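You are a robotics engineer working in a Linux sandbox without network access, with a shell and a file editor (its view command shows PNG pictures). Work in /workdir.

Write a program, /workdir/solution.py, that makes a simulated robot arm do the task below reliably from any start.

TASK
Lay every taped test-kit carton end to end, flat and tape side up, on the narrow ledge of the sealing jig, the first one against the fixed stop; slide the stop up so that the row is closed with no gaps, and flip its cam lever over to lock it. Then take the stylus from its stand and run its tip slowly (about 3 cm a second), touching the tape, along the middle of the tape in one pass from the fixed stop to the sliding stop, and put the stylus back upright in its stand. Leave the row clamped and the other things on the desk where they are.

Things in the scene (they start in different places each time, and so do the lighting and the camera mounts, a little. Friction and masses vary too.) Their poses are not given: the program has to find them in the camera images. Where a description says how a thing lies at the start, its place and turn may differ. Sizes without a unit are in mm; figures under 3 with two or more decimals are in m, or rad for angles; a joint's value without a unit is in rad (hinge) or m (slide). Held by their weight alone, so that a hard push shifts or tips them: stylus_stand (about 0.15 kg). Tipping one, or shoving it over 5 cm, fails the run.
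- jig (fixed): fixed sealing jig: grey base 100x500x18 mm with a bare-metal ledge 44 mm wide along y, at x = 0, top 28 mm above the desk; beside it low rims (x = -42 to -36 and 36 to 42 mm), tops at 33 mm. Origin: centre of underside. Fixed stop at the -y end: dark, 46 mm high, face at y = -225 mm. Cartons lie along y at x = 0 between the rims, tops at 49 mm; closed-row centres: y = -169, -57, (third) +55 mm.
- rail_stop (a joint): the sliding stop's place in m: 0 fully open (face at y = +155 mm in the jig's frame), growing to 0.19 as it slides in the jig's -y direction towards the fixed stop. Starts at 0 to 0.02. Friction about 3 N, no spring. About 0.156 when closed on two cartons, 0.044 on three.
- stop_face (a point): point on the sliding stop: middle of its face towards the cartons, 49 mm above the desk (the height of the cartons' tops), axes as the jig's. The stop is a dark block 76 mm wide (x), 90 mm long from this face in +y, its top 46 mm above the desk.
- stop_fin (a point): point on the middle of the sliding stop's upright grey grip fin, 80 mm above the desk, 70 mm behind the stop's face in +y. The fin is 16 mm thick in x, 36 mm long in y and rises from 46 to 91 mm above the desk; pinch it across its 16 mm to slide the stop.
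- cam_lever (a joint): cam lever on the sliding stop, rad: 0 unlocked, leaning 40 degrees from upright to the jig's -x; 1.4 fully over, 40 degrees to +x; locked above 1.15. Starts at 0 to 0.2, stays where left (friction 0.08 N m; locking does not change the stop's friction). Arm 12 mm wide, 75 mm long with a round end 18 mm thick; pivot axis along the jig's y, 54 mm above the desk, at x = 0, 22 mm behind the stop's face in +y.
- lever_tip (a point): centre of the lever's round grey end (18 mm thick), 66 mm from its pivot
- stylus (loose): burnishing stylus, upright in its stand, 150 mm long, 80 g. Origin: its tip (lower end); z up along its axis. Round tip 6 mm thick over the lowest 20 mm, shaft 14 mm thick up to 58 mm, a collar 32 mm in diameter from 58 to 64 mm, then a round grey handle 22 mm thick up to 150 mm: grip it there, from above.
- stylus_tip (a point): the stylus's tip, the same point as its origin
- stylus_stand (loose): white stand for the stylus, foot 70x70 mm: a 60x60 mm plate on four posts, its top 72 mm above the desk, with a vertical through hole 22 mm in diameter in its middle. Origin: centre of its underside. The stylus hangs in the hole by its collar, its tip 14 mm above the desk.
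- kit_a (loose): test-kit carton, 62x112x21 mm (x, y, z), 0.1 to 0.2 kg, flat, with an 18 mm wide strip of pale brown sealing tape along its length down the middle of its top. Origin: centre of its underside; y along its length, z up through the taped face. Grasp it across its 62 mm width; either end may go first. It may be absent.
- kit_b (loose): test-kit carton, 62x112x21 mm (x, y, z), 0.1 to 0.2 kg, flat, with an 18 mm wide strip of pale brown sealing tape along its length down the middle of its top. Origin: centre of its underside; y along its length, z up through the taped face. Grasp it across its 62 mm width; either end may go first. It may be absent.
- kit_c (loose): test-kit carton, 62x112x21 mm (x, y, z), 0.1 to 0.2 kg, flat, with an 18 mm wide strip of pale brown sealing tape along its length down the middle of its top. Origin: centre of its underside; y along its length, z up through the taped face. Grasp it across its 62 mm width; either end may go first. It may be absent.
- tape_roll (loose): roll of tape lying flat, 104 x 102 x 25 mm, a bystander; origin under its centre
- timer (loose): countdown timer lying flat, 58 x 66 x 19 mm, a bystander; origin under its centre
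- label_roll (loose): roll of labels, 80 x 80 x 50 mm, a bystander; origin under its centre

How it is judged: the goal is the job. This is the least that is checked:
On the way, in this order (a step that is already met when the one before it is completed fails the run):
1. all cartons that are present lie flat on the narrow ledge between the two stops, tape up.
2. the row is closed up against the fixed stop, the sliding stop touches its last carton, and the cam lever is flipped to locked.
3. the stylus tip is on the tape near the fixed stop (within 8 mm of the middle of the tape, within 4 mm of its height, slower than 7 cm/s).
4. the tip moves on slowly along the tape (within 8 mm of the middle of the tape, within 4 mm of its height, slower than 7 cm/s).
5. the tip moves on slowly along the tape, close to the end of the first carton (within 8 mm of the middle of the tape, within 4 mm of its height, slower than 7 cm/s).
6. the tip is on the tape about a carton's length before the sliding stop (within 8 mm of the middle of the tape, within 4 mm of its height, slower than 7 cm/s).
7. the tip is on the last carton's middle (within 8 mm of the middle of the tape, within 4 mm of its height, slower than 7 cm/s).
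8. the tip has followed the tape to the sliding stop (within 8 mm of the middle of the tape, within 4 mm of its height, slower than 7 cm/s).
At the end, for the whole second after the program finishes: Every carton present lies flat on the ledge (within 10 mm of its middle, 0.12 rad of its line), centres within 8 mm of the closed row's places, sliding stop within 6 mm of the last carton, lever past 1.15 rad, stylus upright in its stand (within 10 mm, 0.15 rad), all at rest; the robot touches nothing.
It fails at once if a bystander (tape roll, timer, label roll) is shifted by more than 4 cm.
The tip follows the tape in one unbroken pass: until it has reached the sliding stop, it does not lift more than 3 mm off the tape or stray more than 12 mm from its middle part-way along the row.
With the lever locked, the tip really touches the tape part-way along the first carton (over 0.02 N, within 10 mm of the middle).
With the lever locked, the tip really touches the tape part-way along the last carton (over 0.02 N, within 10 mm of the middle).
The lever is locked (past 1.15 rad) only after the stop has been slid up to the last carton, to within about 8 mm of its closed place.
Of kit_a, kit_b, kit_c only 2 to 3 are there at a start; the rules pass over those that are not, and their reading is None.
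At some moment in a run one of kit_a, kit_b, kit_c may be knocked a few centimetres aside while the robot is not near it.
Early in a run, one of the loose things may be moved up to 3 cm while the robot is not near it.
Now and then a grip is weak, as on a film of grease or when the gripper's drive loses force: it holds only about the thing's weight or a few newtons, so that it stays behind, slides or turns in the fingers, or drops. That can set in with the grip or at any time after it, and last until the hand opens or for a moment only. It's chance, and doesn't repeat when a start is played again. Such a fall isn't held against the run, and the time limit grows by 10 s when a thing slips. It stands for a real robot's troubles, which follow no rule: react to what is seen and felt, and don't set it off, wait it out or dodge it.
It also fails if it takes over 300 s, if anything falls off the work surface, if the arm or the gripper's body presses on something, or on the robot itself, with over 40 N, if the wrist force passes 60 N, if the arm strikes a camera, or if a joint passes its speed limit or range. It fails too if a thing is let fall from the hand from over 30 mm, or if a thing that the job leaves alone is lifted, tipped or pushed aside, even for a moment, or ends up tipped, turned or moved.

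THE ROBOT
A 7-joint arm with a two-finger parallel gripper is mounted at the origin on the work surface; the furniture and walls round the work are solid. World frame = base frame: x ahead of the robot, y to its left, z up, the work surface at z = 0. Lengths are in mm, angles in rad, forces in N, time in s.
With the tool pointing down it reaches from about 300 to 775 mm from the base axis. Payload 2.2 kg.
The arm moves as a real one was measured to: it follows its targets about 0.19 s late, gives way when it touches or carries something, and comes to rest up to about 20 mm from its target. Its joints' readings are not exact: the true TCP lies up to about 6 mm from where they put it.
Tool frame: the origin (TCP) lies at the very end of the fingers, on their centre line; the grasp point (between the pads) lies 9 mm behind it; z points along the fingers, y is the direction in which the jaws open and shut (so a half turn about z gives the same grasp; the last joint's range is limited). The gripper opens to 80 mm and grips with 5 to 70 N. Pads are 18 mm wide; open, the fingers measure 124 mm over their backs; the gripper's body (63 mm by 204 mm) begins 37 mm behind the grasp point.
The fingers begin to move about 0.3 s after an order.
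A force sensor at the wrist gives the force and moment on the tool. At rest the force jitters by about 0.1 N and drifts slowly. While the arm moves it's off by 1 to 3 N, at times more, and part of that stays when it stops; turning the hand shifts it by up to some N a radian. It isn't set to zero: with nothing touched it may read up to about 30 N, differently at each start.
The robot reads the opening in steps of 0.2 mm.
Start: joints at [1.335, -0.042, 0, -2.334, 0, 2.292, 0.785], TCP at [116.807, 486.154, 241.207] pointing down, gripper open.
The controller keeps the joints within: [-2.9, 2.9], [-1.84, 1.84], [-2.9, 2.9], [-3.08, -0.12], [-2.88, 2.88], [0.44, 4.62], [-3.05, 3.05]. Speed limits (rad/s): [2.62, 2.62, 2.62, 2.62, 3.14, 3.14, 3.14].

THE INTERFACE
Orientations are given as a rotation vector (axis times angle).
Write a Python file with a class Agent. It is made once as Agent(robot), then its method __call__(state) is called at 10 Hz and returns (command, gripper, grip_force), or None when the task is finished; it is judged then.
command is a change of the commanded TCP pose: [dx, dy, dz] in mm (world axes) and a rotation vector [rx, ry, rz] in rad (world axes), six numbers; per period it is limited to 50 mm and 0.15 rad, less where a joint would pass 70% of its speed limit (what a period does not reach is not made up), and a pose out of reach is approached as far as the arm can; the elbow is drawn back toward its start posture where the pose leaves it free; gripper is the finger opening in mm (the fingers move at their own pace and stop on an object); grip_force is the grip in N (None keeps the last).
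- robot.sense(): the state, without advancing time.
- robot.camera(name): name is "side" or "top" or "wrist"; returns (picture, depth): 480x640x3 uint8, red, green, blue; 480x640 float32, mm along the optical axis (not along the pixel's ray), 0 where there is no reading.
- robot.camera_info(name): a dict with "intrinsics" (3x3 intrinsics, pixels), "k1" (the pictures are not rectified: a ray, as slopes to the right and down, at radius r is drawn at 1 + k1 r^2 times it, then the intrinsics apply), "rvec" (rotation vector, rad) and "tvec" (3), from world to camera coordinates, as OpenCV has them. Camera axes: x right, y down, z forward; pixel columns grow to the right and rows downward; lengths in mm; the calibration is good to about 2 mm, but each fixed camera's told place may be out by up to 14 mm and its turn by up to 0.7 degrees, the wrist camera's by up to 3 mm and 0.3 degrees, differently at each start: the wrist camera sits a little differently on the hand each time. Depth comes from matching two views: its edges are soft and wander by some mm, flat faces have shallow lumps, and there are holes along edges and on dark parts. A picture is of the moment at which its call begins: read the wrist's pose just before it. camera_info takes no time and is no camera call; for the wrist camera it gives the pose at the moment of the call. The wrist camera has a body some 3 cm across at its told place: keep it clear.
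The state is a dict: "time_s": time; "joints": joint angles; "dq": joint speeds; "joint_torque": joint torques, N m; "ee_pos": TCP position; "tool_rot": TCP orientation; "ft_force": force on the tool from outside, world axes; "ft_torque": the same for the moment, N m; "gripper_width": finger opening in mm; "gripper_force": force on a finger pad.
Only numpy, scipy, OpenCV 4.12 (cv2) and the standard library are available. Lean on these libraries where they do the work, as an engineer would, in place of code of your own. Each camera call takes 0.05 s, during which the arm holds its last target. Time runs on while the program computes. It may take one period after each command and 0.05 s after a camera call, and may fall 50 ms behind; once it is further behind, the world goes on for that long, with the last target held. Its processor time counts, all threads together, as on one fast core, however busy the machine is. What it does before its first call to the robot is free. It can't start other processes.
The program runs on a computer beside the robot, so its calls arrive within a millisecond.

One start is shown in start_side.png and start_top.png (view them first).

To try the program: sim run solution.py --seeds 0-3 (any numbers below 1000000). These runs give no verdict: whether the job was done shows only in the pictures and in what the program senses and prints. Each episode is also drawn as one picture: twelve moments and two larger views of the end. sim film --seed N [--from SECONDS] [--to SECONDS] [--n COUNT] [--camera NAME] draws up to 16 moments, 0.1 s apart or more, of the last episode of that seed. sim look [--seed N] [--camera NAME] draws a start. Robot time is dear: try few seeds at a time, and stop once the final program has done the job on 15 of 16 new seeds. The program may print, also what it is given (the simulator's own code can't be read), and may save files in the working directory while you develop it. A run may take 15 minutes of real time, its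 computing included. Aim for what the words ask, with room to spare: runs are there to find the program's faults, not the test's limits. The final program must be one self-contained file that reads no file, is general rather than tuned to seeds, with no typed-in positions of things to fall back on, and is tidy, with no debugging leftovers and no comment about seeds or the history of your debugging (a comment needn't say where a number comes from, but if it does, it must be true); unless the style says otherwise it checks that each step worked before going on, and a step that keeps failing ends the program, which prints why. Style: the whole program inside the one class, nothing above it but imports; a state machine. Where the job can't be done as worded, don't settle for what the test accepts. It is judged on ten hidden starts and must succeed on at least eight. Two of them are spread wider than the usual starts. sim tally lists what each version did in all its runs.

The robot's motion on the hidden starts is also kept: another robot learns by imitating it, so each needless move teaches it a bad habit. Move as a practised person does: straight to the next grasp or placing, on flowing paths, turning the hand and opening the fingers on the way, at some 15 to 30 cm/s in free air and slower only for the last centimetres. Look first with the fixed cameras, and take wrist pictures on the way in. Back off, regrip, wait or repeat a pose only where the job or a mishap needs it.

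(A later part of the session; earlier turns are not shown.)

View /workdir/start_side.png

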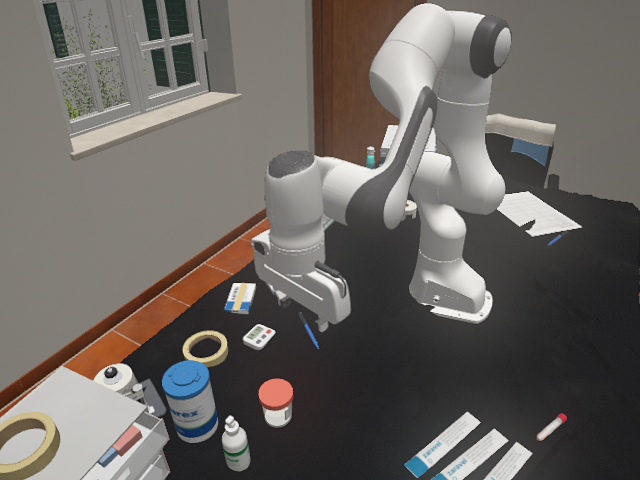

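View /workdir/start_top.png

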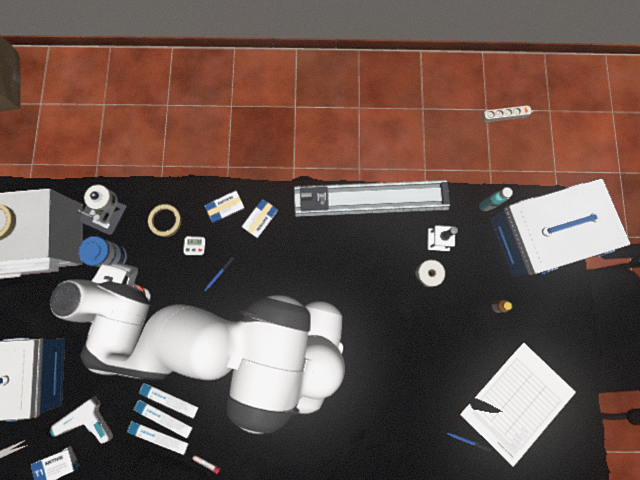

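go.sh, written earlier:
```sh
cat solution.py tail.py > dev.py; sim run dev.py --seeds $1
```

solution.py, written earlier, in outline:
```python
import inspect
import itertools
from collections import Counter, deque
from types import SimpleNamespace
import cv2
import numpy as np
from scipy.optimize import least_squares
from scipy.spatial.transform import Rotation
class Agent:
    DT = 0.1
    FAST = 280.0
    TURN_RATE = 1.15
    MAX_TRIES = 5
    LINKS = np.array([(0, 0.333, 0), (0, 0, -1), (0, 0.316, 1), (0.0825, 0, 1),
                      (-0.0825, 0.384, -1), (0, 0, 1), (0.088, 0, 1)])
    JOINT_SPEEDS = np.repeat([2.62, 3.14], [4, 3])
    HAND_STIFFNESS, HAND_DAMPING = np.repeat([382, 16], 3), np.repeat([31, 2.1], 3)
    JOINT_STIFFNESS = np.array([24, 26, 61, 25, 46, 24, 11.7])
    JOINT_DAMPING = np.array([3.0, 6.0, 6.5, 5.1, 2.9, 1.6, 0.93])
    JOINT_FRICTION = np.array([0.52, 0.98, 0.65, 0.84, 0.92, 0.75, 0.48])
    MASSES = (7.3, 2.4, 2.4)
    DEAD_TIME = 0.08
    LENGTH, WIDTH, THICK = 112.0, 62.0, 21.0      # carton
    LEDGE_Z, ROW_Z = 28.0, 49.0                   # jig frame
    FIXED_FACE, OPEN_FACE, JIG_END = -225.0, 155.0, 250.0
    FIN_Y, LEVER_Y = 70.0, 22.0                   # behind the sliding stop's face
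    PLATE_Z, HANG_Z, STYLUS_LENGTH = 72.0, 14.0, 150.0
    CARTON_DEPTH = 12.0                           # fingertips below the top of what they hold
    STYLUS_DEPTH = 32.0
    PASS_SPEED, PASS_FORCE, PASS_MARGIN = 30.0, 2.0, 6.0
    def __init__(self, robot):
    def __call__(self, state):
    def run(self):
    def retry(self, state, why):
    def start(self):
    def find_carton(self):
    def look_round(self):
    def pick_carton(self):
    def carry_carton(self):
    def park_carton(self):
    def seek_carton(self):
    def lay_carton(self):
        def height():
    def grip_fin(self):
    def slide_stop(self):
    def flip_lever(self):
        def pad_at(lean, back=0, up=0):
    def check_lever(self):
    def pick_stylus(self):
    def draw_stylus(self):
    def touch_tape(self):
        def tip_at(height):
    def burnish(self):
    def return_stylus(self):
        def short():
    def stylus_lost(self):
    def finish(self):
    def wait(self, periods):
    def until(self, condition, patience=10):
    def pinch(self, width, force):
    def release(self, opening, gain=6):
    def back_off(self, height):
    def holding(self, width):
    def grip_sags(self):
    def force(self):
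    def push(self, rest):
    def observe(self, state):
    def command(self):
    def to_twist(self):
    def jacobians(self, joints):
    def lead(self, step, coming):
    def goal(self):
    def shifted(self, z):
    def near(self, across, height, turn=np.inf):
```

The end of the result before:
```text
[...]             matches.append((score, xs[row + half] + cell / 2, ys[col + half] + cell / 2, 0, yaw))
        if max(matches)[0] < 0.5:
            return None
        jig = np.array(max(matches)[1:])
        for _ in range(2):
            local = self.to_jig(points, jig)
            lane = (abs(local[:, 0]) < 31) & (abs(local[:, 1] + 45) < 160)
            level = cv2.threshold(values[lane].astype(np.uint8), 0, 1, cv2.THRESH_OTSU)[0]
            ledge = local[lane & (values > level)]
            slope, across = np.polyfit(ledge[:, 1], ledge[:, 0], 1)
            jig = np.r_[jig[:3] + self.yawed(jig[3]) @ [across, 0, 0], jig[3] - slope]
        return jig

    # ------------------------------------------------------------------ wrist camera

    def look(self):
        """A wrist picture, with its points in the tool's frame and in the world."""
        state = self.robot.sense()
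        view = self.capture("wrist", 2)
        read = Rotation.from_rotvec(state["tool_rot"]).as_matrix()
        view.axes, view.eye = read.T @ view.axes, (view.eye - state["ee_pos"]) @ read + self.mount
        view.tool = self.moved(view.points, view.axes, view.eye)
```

```bash
cd /workdir && time sim run solution.py --seeds 100-103
```

```text
seed 100: ran (48.69 s, 0.09 s of it while the program computed)
  peaks (forces smoothed over 0.04 s; joint_speed as a share of its limit): {'wrist_N': 9.71, 'joint_speed': 0.54}
  printed:
    Done: 2 cartons clamped and burnished.
seed 101: ran (58.78 s, 0.07 s of it while the program computed)
  peaks (forces smoothed over 0.04 s; joint_speed as a share of its limit): {'wrist_N': 8.0, 'joint_speed': 0.34}
  printed:
    Done: 3 cartons clamped and burnished.
seed 102: ran (33.63 s, 0.08 s of it while the program computed)
  peaks (forces smoothed over 0.04 s; joint_speed as a share of its limit): {'wrist_N': 7.01, 'joint_speed': 0.36}
  printed:
    24.4 s: the carton did not sink between the rims; trying again.
    26.3 s: the carton did not sink between the rims; trying again.
    28.2 s: the carton did not sink between the rims; trying again.
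    30.3 s: the carton did not sink between the rims; trying again.
    Giving up: the carton did not sink between the rims (5 times).
seed 103: ran (59.18 s, 0.08 s of it while the program computed)
  peaks (forces smoothed over 0.04 s; joint_speed as a share of its limit): {'wrist_N': 15.11, 'joint_speed': 0.44}
  printed:
    Done: 3 cartons clamped and burnished.
seed 100 drawn, picture: /workdir/pics/film_19_100.png
seed 101 drawn, picture: /workdir/pics/film_19_101.png
seed 102 drawn, picture: /workdir/pics/film_19_102.png
seed 103 drawn, picture: /workdir/pics/film_19_103.png
4 run

real	1m39.079s
user	0m0.024s
sys	0m0.010s
```

View /workdir/pics/film_19_102.png

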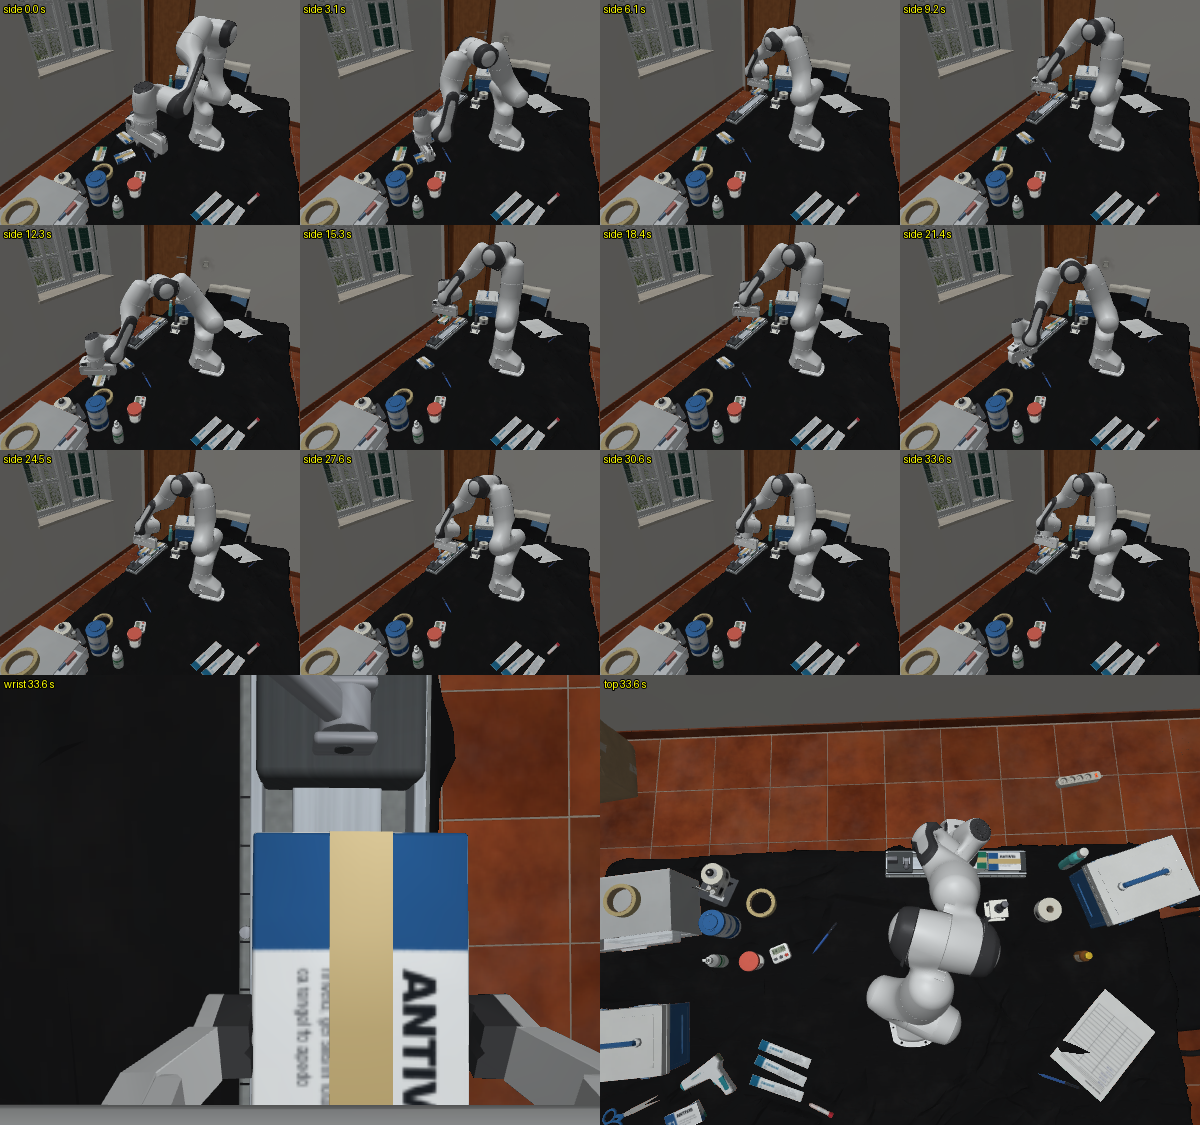

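```bash
cd /workdir && sh go.sh 102 | tee /tmp/o.txt; K=$(grep -o 'key [0-9]*' /tmp/o.txt | cut -d' ' -f2); cut -c1-220 d/ev_$K.txt | head -150; cat pv.py
```

```text
seed 102: ran (33.62 s, 0.07 s of it while the program computed)
  peaks (forces smoothed over 0.04 s; joint_speed as a share of its limit): {'wrist_N': 8.23, 'joint_speed': 0.36}
  printed:
    24.4 s: the carton did not sink between the rims; trying again.
    26.3 s: the carton did not sink between the rims; trying again.
    28.2 s: the carton did not sink between the rims; trying again.
    30.3 s: the carton did not sink between the rims; trying again.
    Giving up: the carton did not sink between the rims (5 times).
    key 77038
seed 102 drawn, picture: /workdir/pics/film_20_102.png
1 run
0.00 == start pose [116.71 485.81 238.3    1.34] err [0. 0. 0.] row_end -225.0
   0.00 #0 survey 135ms ([(([-72.04, 406.14,  21.  ]), (2.85)), (([-168.84,  536.16,   21.  ]), (1.05)), (([-37.74, 596.69,  21.  ]), (2.11))], True, 0, -225.0, ([-172.67, -138.88]), 3)
   0.00 #1 calibrate_mount 4ms [-1.62  0.78 -3.11]
0.00 == pick_carton pose [116.71 485.81 238.3    1.34] err [0. 0. 0.] row_end -225.0
   0.00 #1 choose_grasp 0ms (([ 2.82,  0.  ,  0.  , 78.  ]), (3.85))
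   0.00 #1 choose_grasp 0ms (([ 1.02,  0.  ,  0.  , 78.  ]), (1.55))
   0.00 #1 choose_grasp 0ms (([ 2.08,  0.  ,  0.  , 78.  ]), (1.63))
   0.00 #1 travel 3ms (15, ([324.03, 375.95,  54.  ,   1.02,   0.  ,  -0.  ]))
   1.17 #2 find_in 8ms (([323.37, 375.56,  22.61]), (1.03), 2, ([14.76,  9.04,  0.  ]))
   1.17 #2 choose_grasp 3ms (([ 1.03,  0.  ,  0.  , 78.  ]), (1.53))
   1.32 #3 find_in 7ms (([322.92, 375.09,  22.58]), (1.03), 2, ([14.51, 10.35,  0.  ]))
   1.32 #3 choose_grasp 0ms (([ 1.03,  0.  ,  0.  , 78.  ]), (1.53))
   2.87 #4 survey 36ms ([(([-72.04, 406.14,  21.  ]), (2.85)), (([-37.74, 596.69,  21.  ]), (2.11))], True, 0, -225.0, ([-173.02, -139.41]), 3)
2.87 == carry_carton pose [322.38 375.81   9.92   1.04] err [-0.53  0.72 -0.67] row_end -225.0
   2.87 #4 travel 35ms (34, ([ 471.29, -320.38,   59.  ,    1.54,    0.  ,   -0.  ]))
   3.42 #5 fit_jig 0ms (([ 475.97, -165.45,    0.  ,  -30.17]), False, ([14.51, 10.35,  0.  ]))
   3.42 #5 measure_carton 7ms (np.True_, ([ -0.04,   0.24, -12.49]), ([999.98,   1.19,  -5.55]), ([  -5.55,    0.09, -999.98]))
   4.67 #6 fit_jig 27ms (([ 473.61, -172.84,    1.3 ,  -27.75]), True, ([ 13.42,  10.85, -10.66]))
   4.67 #6 measure_carton 7ms (np.True_, ([ -0.07,   0.21, -12.5 ]), ([999.99,  -0.23,  -5.43]), ([  -5.43,   -0.59, -999.99]))
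   6.12 #7 fit_jig 15ms (([ 471.45, -172.78,    2.21,  -34.1 ]), True, ([ 13.57,  10.22, -19.75]))
   6.12 #7 measure_carton 3ms (np.True_, ([ -0.1 ,   0.2 , -12.44]), ([999.99,  -0.21,  -5.13]), ([  -5.13,   -1.37, -999.99]))
   6.27 #8 fit_jig 23ms (([ 471.19, -172.77,    2.21,  -34.12]), True, ([ 14.24,   9.7 , -20.8 ]))
   6.27 #8 measure_carton 7ms (np.True_, ([ -0.06,   0.18, -12.43]), ([999.99,   1.75,  -4.66]), ([  -4.66,   -0.91, -999.99]))
6.42 == lay_carton pose [ 466.02 -336.91   61.38    1.53] err [ 0.61 -0.24  0.61] row_end -225.0
7.72 == find_carton pose [ 466.29 -342.08   38.25    1.54] err [1.11 1.25 0.97] row_end -113.0
   7.72 #9 survey 35ms ([(([-72.04, 406.14,  21.  ]), (2.85)), (([-37.74, 596.69,  21.  ]), (2.11))], False, 1, -113.0, ([-173.02, -139.41]), 3)
7.72 == pick_carton pose [ 466.29 -342.08   38.25    1.54] err [1.11 1.25 0.97] row_end -113.0
   7.72 #9 choose_grasp 0ms (([ 2.82,  0.  ,  0.  , 78.  ]), (3.85))
   7.72 #9 choose_grasp 0ms (([ 2.08,  0.  ,  0.  , 78.  ]), (1.63))
   7.72 #9 travel 31ms (36, ([453.83, 424.86,  56.21,   2.08,  -0.  ,   0.  ]))
   10.87 #10 find_in 11ms (([458.37, 430.88,  22.65]), (2.07), 2, ([ 14.69,  13.03, -20.8 ]))
   10.87 #10 choose_grasp 0ms (([ 2.07,  0.  ,  0.  , 78.  ]), (1.6))
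   11.12 #11 find_in 7ms (([458.51, 431.  ,  22.77]), (2.07), 2, ([ 14.58,  12.76, -20.8 ]))
   11.12 #11 choose_grasp 4ms (([ 2.07,  0.  ,  0.  , 78.  ]), (1.59))
   12.77 #12 survey 40ms ([], False, 1, -113.0, ([-172.8 , -138.85]), 3)
12.77 == carry_carton pose [458.63 430.93  10.29   2.07] err [ 0.12 -0.07 -0.48] row_end -113.0
   12.77 #12 travel 43ms (32, ([ 469.42, -224.74,   61.21,    1.54,    0.  ,    0.  ]))
   13.32 #13 fit_jig 4ms (([ 471.19, -172.77,    2.21,  -34.12]), True, ([ 14.58,  12.76, -20.8 ]))
   13.32 #13 measure_carton 8ms (np.True_, ([  1.23,   0.17, -12.35]), ([999.96,  -4.87,  -7.16]), ([  -7.17,   -0.72, -999.97]))
   15.77 #14 fit_jig 24ms (([ 471.86, -172.79,    1.98,  -35.  ]), True, ([ 12.41,  12.12, -21.44]))
   15.77 #14 measure_carton 8ms (np.True_, ([  1.27,   0.15, -12.34]), ([999.96,  -5.39,  -6.94]), ([  -6.94,    0.04, -999.98]))
   15.92 #15 fit_jig 16ms (([ 472.14, -172.8 ,    2.03,  -35.37]), True, ([ 11.8 ,  12.21, -21.07]))
   15.92 #15 measure_carton 7ms (np.True_, ([  1.24,   0.16, -12.34]), ([999.96,  -5.56,  -7.53]), ([  -7.53,   -1.13, -999.97]))
16.07 == lay_carton pose [ 469.65 -227.3    61.36    1.53] err [-0.43 -1.2   0.66] row_end -113.0
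17.37 == find_carton pose [ 470.91 -231.38   38.27    1.53] err [1.07 1.38 1.07] row_end -1.0
   17.37 #16 survey 39ms ([(([-72.04, 406.14,  21.  ]), (2.85))], False, 2, -1.0, ([-172.8 , -138.85]), 3)
17.37 == pick_carton pose [ 470.91 -231.38   38.27    1.53] err [1.07 1.38 1.07] row_end -1.0
   17.37 #16 choose_grasp 3ms (([ 2.82,  0.  , -0.15, 78.  ]), (5.95))
   17.37 #16 travel 19ms (25, ([414.51, 235.64,  56.93,   2.82,  -0.15,   0.  ]))
   19.42 #17 find_in 4ms (([416.39, 239.53,  22.11]), (2.81), 2, ([ 13.25,  11.26, -21.07]))
   19.42 #17 choose_grasp 3ms (([ 2.81,  0.  , -0.15, 78.  ]), (5.91))
   19.67 #18 find_in 3ms (([416.3 , 240.03,  22.02]), (2.81), 2, ([ 11.12,  12.93, -21.07]))
   19.67 #18 choose_grasp 0ms (([ 2.81,  0.  , -0.15, 78.  ]), (5.92))
   21.22 #19 survey 42ms ([], True, 2, -1.0, ([-173.48, -138.51]), 3)
21.22 == carry_carton pose [416.27 240.36  10.38   2.81] err [-0.02  0.33 -0.54] row_end -1.0
   21.22 #19 travel 23ms (24, ([ 474.27, -112.84,   61.93,    1.54,   -0.15,   -0.  ]))
   21.67 #20 fit_jig 0ms (([ 472.14, -172.8 ,    2.03,  -35.37]), True, ([ 11.12,  12.93, -21.07]))
   21.67 #20 measure_carton 4ms (np.True_, ([  2.55,   0.13, -11.24]), ([989.87,  -3.13, 141.96]), ([ 141.95,   -2.95, -989.87]))
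   23.22 #21 fit_jig 15ms (([ 471.9 , -172.79,    1.64,  -34.86]), True, ([ 15.94,  11.71, -20.66]))
   23.22 #21 measure_carton 8ms (np.True_, ([  2.56,   0.13, -11.17]), ([989.8 ,  -4.52, 142.37]), ([ 142.36,   -2.89, -989.81]))
   23.47 #22 fit_jig 19ms (([ 471.9 , -172.79,    1.58,  -34.86]), True, ([ 14.85,  10.82, -20.66]))
   23.47 #22 measure_carton 7ms (np.True_, ([  2.52,   0.14, -11.22]), ([989.79,  -3.13, 142.48]), ([ 142.47,   -3.21, -989.79]))
23.62 == lay_carton pose [ 474.67 -113.29   70.07    1.53] err [0.88 0.43 8.96] row_end -1.0
24.42 == carry_carton pose [ 476.78 -111.27   90.38    1.54] err [ 2.83  1.94 -3.28] row_end -1.0
   24.42 #22 travel 0ms (6, ([ 473.79, -113.71,   61.12,    1.53,   -0.14,    0.  ]))
   25.02 #23 fit_jig 20ms (([ 472.24, -172.8 ,    1.56,  -34.86]), True, ([ 14.14,  11.89, -21.03]))
   25.02 #23 measure_carton 8ms (np.True_, ([  2.56,   0.14, -11.22]), ([983.72,  -2.63, 179.7 ]), ([ 179.7 ,   -2.82, -983.72]))
   25.17 #24 fit_jig 15ms (([ 472.14, -172.8 ,    1.49,  -35.28]), True, ([ 13.  ,  12.58, -20.29]))
   25.17 #24 measure_carton 7ms (np.True_, ([  2.61,   0.15, -11.23]), ([983.55,  -2.43, 180.59]), ([ 180.59,   -2.21, -983.56]))
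   25.32 #25 fit_jig 15ms (([ 471.92, -172.79,    1.58,  -36.18]), True, ([ 14.28,  12.81, -18.78]))
   25.32 #25 measure_carton 8ms (np.True_, ([  2.54,   0.17, -11.24]), ([983.63,  -1.41, 180.17]), ([ 180.17,   -2.03, -983.63]))
25.47 == lay_carton pose [ 473.48 -114.18   60.58    1.53] err [-0.4  -0.88 -0.49] row_end -1.0
26.27 == carry_carton pose [ 476.68 -111.39   89.04    1.54] err [ 2.62  1.61 -3.78] row_end -1.0
   26.27 #25 travel 0ms (6, ([ 473.88, -113.3 ,   61.06,    1.53,   -0.18,    0.  ]))
   26.87 #26 fit_jig 20ms (([ 471.83, -172.79,    1.41,  -36.57]), True, ([ 13.58,  11.97, -18.15]))
   26.87 #26 measure_carton 3ms (np.True_, ([  2.18,   0.14, -11.28]), ([978.18,  -0.33, 207.78]), ([ 207.78,   -2.41, -978.17]))
   27.02 #27 fit_jig 15ms (([ 471.87, -172.79,    1.46,  -36.36]), True, ([ 14.59,  11.64, -18.47]))
   27.02 #27 measure_carton 8ms (np.True_, ([  2.18,   0.14, -11.27]), ([978.33,  -0.36, 207.05]), ([ 207.05,   -2.67, -978.33]))
   27.17 #28 fit_jig 15ms (([ 471.93, -172.79,    1.4 ,  -36.13]), True, ([ 14.32,  12.4 , -18.8 ]))
   27.17 #28 measure_carton 8ms (np.True_, ([  2.18,   0.14, -11.28]), ([978.21,  -0.35, 207.63]), ([ 207.63,   -1.77, -978.21]))
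27.32 == lay_carton pose [ 473.13 -114.01   60.6     1.53] err [-0.81 -1.39 -0.32] row_end -1.0
28.22 == carry_carton pose [ 477.13 -109.76   86.81    1.54] err [ 2.93  1.78 -4.29] row_end -1.0
   28.22 #28 travel 0ms (6, ([ 473.94, -112.62,   60.92,    1.53,   -0.21,    0.  ]))
   28.82 #29 fit_jig 23ms (([ 472.02, -172.8 ,    1.3 ,  -35.71]), True, ([ 14.06,  12.89, -19.39]))
   28.82 #29 measure_carton 7ms (np.True_, ([  2.56,   0.16, -11.18]), ([960.75,   1.66, 277.42]), ([ 277.43,   -2.8 , -960.74]))
   28.97 #30 fit_jig 19ms (([ 472.02, -172.8 ,    1.15,  -35.71]), True, ([ 12.4 ,  11.87, -19.39]))
   28.97 #30 measure_carton 8ms (np.True_, ([  2.58,   0.13, -11.17]), ([960.47,   1.88, 278.37]), ([ 278.37,   -2.6 , -960.47]))
   29.12 #31 fit_jig 19ms (([ 471.97, -172.79,    1.15,  -35.94]), True, ([ 13.08,  11.86, -19.09]))
   29.12 #31 measure_carton 8ms (np.True_, ([  2.55,   0.12, -11.17]), ([960.58,   1.78, 278.01]), ([ 278.02,   -3.15, -960.57]))
29.27 == lay_carton pose [ 472.51 -114.93   60.36    1.53] err [-1.48 -2.75 -0.35] row_end -1.0
30.27 == carry_carton pose [ 477.05 -109.26   89.31    1.54] err [ 3.16  2.28 -3.41] row_end -1.0
   30.27 #31 travel 0ms (6, ([ 473.99, -112.18,   60.71,    1.54,   -0.28,    0.  ]))
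   30.87 #32 fit_jig 19ms (([ 471.64, -172.78,    0.96,  -36.08]), True, ([ 14.08,  12.19, -18.81]))
   30.87 #32 measure_carton 8ms (np.True_, ([  2.83,   0.12, -11.08]), ([951.04,   1.07, 309.06]), ([ 309.06,   -3.67, -951.03]))
   31.02 #33 fit_jig 15ms (([ 471.64, -172.78,    0.97,  -36.08]), True, ([ 14.51,  11.13, -18.81]))
   31.02 #33 measure_carton 8ms (np.True_, ([  2.81,   0.13, -11.08]), ([951.08,   0.99, 308.93]), ([ 308.93,   -2.91, -951.08]))
   31.17 #34 fit_jig 16ms (([ 471.64, -172.78,    1.04,  -36.08]), True, ([ 15.48,  11.6 , -18.81]))
   31.17 #34 measure_carton 8ms (np.True_, ([  2.81,   0.1 , -11.07]), ([951.01,   1.16, 309.15]), ([ 309.15,   -3.74, -951.01]))
31.32 == lay_carton pose [ 472.24 -115.1    60.09    1.53] err [-1.45 -3.03 -0.55] row_end -1.0
from u import *
import sys
log,pics=load(sys.argv[1]);ims=[]
for k in map(int,sys.argv[2:]):
    n,st,i,im,de=pics[k];a=np.hstack([im[...,::-1],hm(i,de,0,120)]).copy();cv2.putText(a,str(k),(10,40),0,1.3,(0,255,0),2);ims.append(cv2.resize(a,None,fx=.65,fy=.65,interpolation=cv2.INTER_AREA))
if len(ims)%2:ims.append(ims[0]*0)
cv2.imwrite('m2.png',np.vstack([np.hstack(ims[k:k+2]) for k in range(0,len(ims),2)]))
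```

```bash
cd /workdir && cat u.py | head -60; cat a9.py; python3 a9.py 77038 15.9 17.6; python3 a9.py 77038 23.0 26.4; sim film --seed 102 --from 16 --to 26 --n 12 --camera top
```

```text
import numpy as np, cv2, pickle
from scipy.spatial.transform import Rotation as R
np.set_printoptions(precision=3,suppress=True,linewidth=150)
def cloud(info,depth):
    K=info['intrinsics'];v,u=np.mgrid[:480,:640]
    x=(u-K[0,2])/K[0,0];y=(v-K[1,2])/K[1,1]
    a,b=x.copy(),y.copy()
    for _ in range(6):
        f=1+info['k1']*(a*a+b*b);a=x/f;b=y/f
    P=np.dstack([a*depth,b*depth,depth])
    Rm=R.from_rotvec(info['rvec']).as_matrix()
    return (P-info['tvec'])@Rm
def proj(info,P):
    Rm=R.from_rotvec(info['rvec']).as_matrix();K=info['intrinsics']
    c=P@Rm.T+info['tvec'];s=c[...,:2]/c[...,2:]
    s=s*(1+info['k1']*(s*s).sum(-1,keepdims=True))
    return s*K[0,0]+K[:2,2]
def hm(info,depth,lo=-10,hi=100):
    z=cloud(info,depth)[...,2]
    c=cv2.applyColorMap(np.clip((z-lo)/(hi-lo)*255,0,255).astype(np.uint8),cv2.COLORMAP_TURBO);c[depth==0]=0
    return c
DH=[(0,333,0),(0,0,-1),(0,316,1),(82.5,0,1),(-82.5,384,-1),(0,0,1),(88,0,1)]
def fk(q):
    T=np.eye(4);ax=[];o=[]
    for (a,d,s),t in zip(DH,q):
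        ca,sa=(1,0) if s==0 else (0,s);c,n=np.cos(t),np.sin(t)
        T=T@np.array([[c,-n,0,a],[n*ca,c*ca,-sa,-d*sa],[n*sa,c*sa,ca,d*ca],[0,0,0,1]]);ax.append(T[:3,2]);o.append(T[:3,3])
    p=T[:3,3]+T[:3,2]*(107+112.4);ax=np.array(ax)
    return p,T[:3,:3]@R.from_euler('z',-np.pi/4).as_matrix(),np.vstack([np.cross(ax,p-np.array(o)).T,ax.T])
def plot(series,t,fn,H=170,W=1800):
    rows=[];cols=[(0,0,255),(0,160,0),(255,0,0),(0,0,0),(200,0,200),(0,160,200),(200,160,0)]
    for name,Y in series:
        Y=np.asarray(Y,float).reshape(len(t),-1);a=np.full((H,W,3),255,np.uint8);lo,hi=np.nanmin(Y),np.nanmax(Y)
        X=(t-t[0])/(t[-1]-t[0])*(W-1);f=lambda y:(H-5)-(y-lo)/(hi-lo+1e-9)*(H-10)
        for s in range(int(t[0])+1,int(t[-1])+1):
            x=int((s-t[0])/(t[-1]-t[0])*(W-1));a[:,x]=225;cv2.putText(a,str(s),(x,H-3),0,.3,(0,0,0))
        if lo<0<hi:a[int(f(0))]=150
        for k in range(Y.shape[1]):cv2.polylines(a,[np.c_[X,f(Y[:,k])].astype(np.int32)],False,cols[k],1,cv2.LINE_AA)
        cv2.putText(a,'%s %.3g..%.3g'%(name,lo,hi),(5,15),0,.5,(0,0,0));a[-1]=0;rows.append(a)
    cv2.imwrite(fn,np.vstack(rows))
def load(key):
    log,pics=pickle.load(open('d/first.pkl' if key=='first' else 'd/run_%s.pkl'%key,'rb'))
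    out=[]
    for n,st,i,im,de in pics:
        if de.dtype==np.uint16:
            de=de.astype(np.float32)/10
            if n=='wrist': im=im.repeat(2,0).repeat(2,1);de=de.repeat(2,0).repeat(2,1)
        out.append((n,st,i,im,de))
    return log,out
from u import *
import sys
key,a,b=sys.argv[1],float(sys.argv[2]),float(sys.argv[3])
log,_=load(key)
for l in log:
    s=l['st']
    if a<s['time_s']<b:print('%.2f'%s['time_s'],l['name'],round(s['gripper_force'],1),round(s['gripper_width'],1),s['ft_force'].round(1),l['pose'][:3].round(1),l['ref'][2].round(1))
15.92 carry_carton 35.0 62.3 [ 5.5 -5.2 -2.7] [ 469.2 -226.1   70.1] 62.0
16.07 lay_carton 35.0 62.3 [ 5.5 -4.5 -2.3] [ 469.6 -227.3   61.4] 60.1
16.17 lay_carton 35.0 62.3 [ 5.1 -4.2 -2.3] [ 469.9 -227.4   60.4] 57.7
16.27 lay_carton 35.0 62.3 [ 5.1 -4.1 -1.7] [ 470.1 -227.3   60.4] 53.6
16.37 lay_carton 35.0 62.3 [ 5.3 -4.  -1.1] [ 470.4 -226.8   58.8] 48.9
16.47 lay_carton 35.0 62.3 [ 5.8 -4.1 -1.1] [ 470.2 -225.7   54.1] 44.2
16.57 lay_carton 35.0 62.3 [ 5.  -2.8 -1.6] [ 470.1 -224.8   48.1] 40.2
16.67 lay_carton 35.0 62.3 [ 5.8 -4.2 -2. ] [ 470.1 -224.7   42.6] 37.8
16.77 lay_carton 35.0 62.3 [ 5.2 -4.  -2.1] [ 469.9 -225.4   38.6] 37.2
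16.87 lay_carton 35.0 62.3 [ 4.8 -3.6 -1.2] [ 470.3 -225.8   38.3] 37.2
16.97 lay_carton 35.0 62.3 [ 5.3 -3.4 -1.2] [ 470.7 -226.9   38.3] 37.2
17.07 lay_carton 35.0 62.3 [ 5.  -2.9 -0.5] [ 470.9 -229.1   38.3] 37.2
17.17 lay_carton 35.0 62.3 [ 5.2 -3.  -0.4] [ 470.9 -230.6   38.3] 37.2
17.27 lay_carton 35.0 62.3 [ 4.3 -2.7  0.8] [ 471.  -230.8   38.3] 37.2
17.37 pick_carton 0.0 68.5 [ 5.4 -4.3 -0.6] [ 470.9 -231.4   38.3] 38.8
17.52 pick_carton 0.0 77.4 [ 5.  -3.8 -0.9] [ 470.8 -232.6   38.4] 45.0
23.02 carry_carton 35.0 62.3 [ 4.7 -6.  -1.8] [468.7 -81.7 151.2] 122.9
23.12 carry_carton 35.0 62.3 [ 5.7 -5.1 -3.3] [471.8 -99.  135.3] 107.6
23.22 carry_carton 35.0 62.3 [ 4.7 -5.6 -1.9] [ 473.3 -109.4  119.2] 92.2
23.37 carry_carton 35.0 62.3 [ 5.6 -3.4 -2.5] [ 473.9 -114.    96. ] 78.0
23.47 carry_carton 35.0 62.3 [ 5.5 -4.3 -3. ] [ 474.5 -113.9   83.9] 67.6
23.62 lay_carton 35.0 62.3 [ 4.7 -4.4 -3.6] [ 474.7 -113.3   70.1] 61.8
23.72 lay_carton 35.0 62.3 [ 5.1 -4.4 -3. ] [ 474.3 -113.2   65.1] 58.1
23.82 lay_carton 35.0 62.3 [ 4.8 -4.5 -2.5] [ 474.3 -113.2   62.1] 54.1
23.92 lay_carton 35.0 62.3 [ 4.7 -2.4  2.7] [ 473.9 -113.2   58.7] 61.6
24.02 lay_carton 35.0 62.3 [ 5.4 -4.6  1.1] [ 474.2 -112.5   56.4] 70.3
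24.12 lay_carton 35.0 62.3 [ 4.8 -4.5 -4.5] [ 474.9 -112.6   59.6] 82.0
24.22 lay_carton 35.0 62.3 [ 4.5 -4.1 -2.8] [ 476.  -112.2   69.7] 90.7
24.32 lay_carton 35.0 62.3 [ 5.7 -2.5 -2.2] [ 476.9 -111.7   81.8] 93.7
24.42 carry_carton 35.0 62.3 [ 6.4 -3.9 -2.1] [ 476.8 -111.3   90.4] 92.2
24.52 carry_carton 35.0 62.3 [ 5.6 -3.9 -1.4] [ 476.1 -111.3   93.9] 86.7
24.62 carry_carton 35.0 62.3 [ 4.3 -4.5 -1.9] [ 474.7 -112.6   92.5] 77.4
24.72 carry_carton 35.0 62.3 [ 5.4 -4.2 -1.8] [ 473.3 -114.2   86.2] 68.0
24.82 carry_carton 35.0 62.3 [ 5.8 -4.2 -1.9] [ 472.1 -115.    77.1] 62.6
24.92 carry_carton 35.0 62.3 [ 4.4 -4.3 -3.6] [ 471.1 -115.1   68.9] 61.1
25.02 carry_carton 35.0 62.3 [ 4.5 -4.4 -3.2] [ 471.1 -114.8   64.1] 61.1
25.17 carry_carton 35.0 62.3 [ 4.9 -3.5 -2.7] [ 471.8 -114.2   61.7] 61.1
25.32 carry_carton 35.0 62.3 [ 4.7 -3.9 -2.8] [ 472.9 -114.    61.1] 61.0
25.47 lay_carton 35.0 62.3 [ 5.1 -3.9 -2.9] [ 473.5 -114.2   60.6] 60.4
25.57 lay_carton 35.0 62.3 [ 5.  -4.5 -2.3] [ 473.8 -114.    60.4] 58.1
25.67 lay_carton 35.0 62.3 [ 5.4 -4.3 -2.7] [ 473.9 -113.5   59.4] 54.0
25.77 lay_carton 35.0 62.3 [ 3.4 -3.2  2.7] [ 474.1 -113.    57.8] 60.7
25.87 lay_carton 35.0 62.3 [ 4.4 -4.6  1.2] [ 474.2 -112.7   56.9] 69.5
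25.97 lay_carton 35.0 62.3 [ 5.  -4.3 -4.1] [ 475.1 -112.7   59.9] 81.2
26.07 lay_carton 35.0 62.3 [ 3.6 -2.9 -2.8] [ 476.1 -112.    69.4] 89.9
26.17 lay_carton 35.0 62.3 [ 5.2 -3.9 -2.6] [ 476.8 -111.6   80.9] 92.8
26.27 carry_carton 35.0 62.3 [ 4.7 -4.3 -2.3] [ 476.7 -111.4   89. ] 91.4
26.37 carry_carton 35.0 62.3 [ 6.3 -4.1 -1.5] [ 476.1 -111.4   92.4] 86.1
picture: /workdir/pics/part_0_102.png
```

```bash
cd /workdir && cat > a20.py <<'E'
from u import *
import sys
from solution import Agent
log,pics=load(sys.argv[1])
class Rb:
    k=0
    def sense(s): return pics[s.k][1]
    def camera_info(s,n): return pics[s.k][2]
    def camera(s,n): return pics[s.k][3],pics[s.k][4]
r=Rb();a=Agent(r)
a.take_stock=lambda cs: print(r.k,[(c.centre.round(1),round(c.yaw,2)) for c in cs])
ims=[]
for k,p in enumerate(pics):
    if p[0]=='top':
        r.k=k;a.survey()
        c=proj(p[2],a.top_jig[:3]).astype(int)
        ims.append(cv2.resize(p[3][c[1]-30:c[1]+30,c[0]-100:c[0]+100,::-1],None,fx=5,fy=5,interpolation=cv2.INTER_CUBIC))
print(a.top_jig)
cv2.imwrite('m.png',np.vstack(ims[-4:]))
E
python3 a20.py 77038; python3 pv.py 77038 6 8 14 15 21 22
```

View /workdir/m.png

View /workdir/m2.png

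```text
0 [(array([-37.7, 596.7,  21. ]), np.float64(2.11)), (array([-72. , 406.1,  21. ]), np.float64(2.85)), (array([-168.8,  536.1,   21. ]), np.float64(1.05))]
4 [(array([-37.7, 596.7,  21. ]), np.float64(2.11)), (array([-72. , 406.1,  21. ]), np.float64(2.85))]
9 [(array([-37.7, 596.7,  21. ]), np.float64(2.11)), (array([-72. , 406.1,  21. ]), np.float64(2.85))]
12 [(array([   0.6, -167.5,   49. ]), np.float64(1.57))]
16 [(array([-72. , 406.1,  21. ]), np.float64(2.85))]
19 [(array([  3.9, -50.3,  49. ]), np.float64(1.57)), (array([   0.6, -169. ,   49. ]), np.float64(1.57))]
[ 476.642 -165.066    0.      -0.03 ]
```

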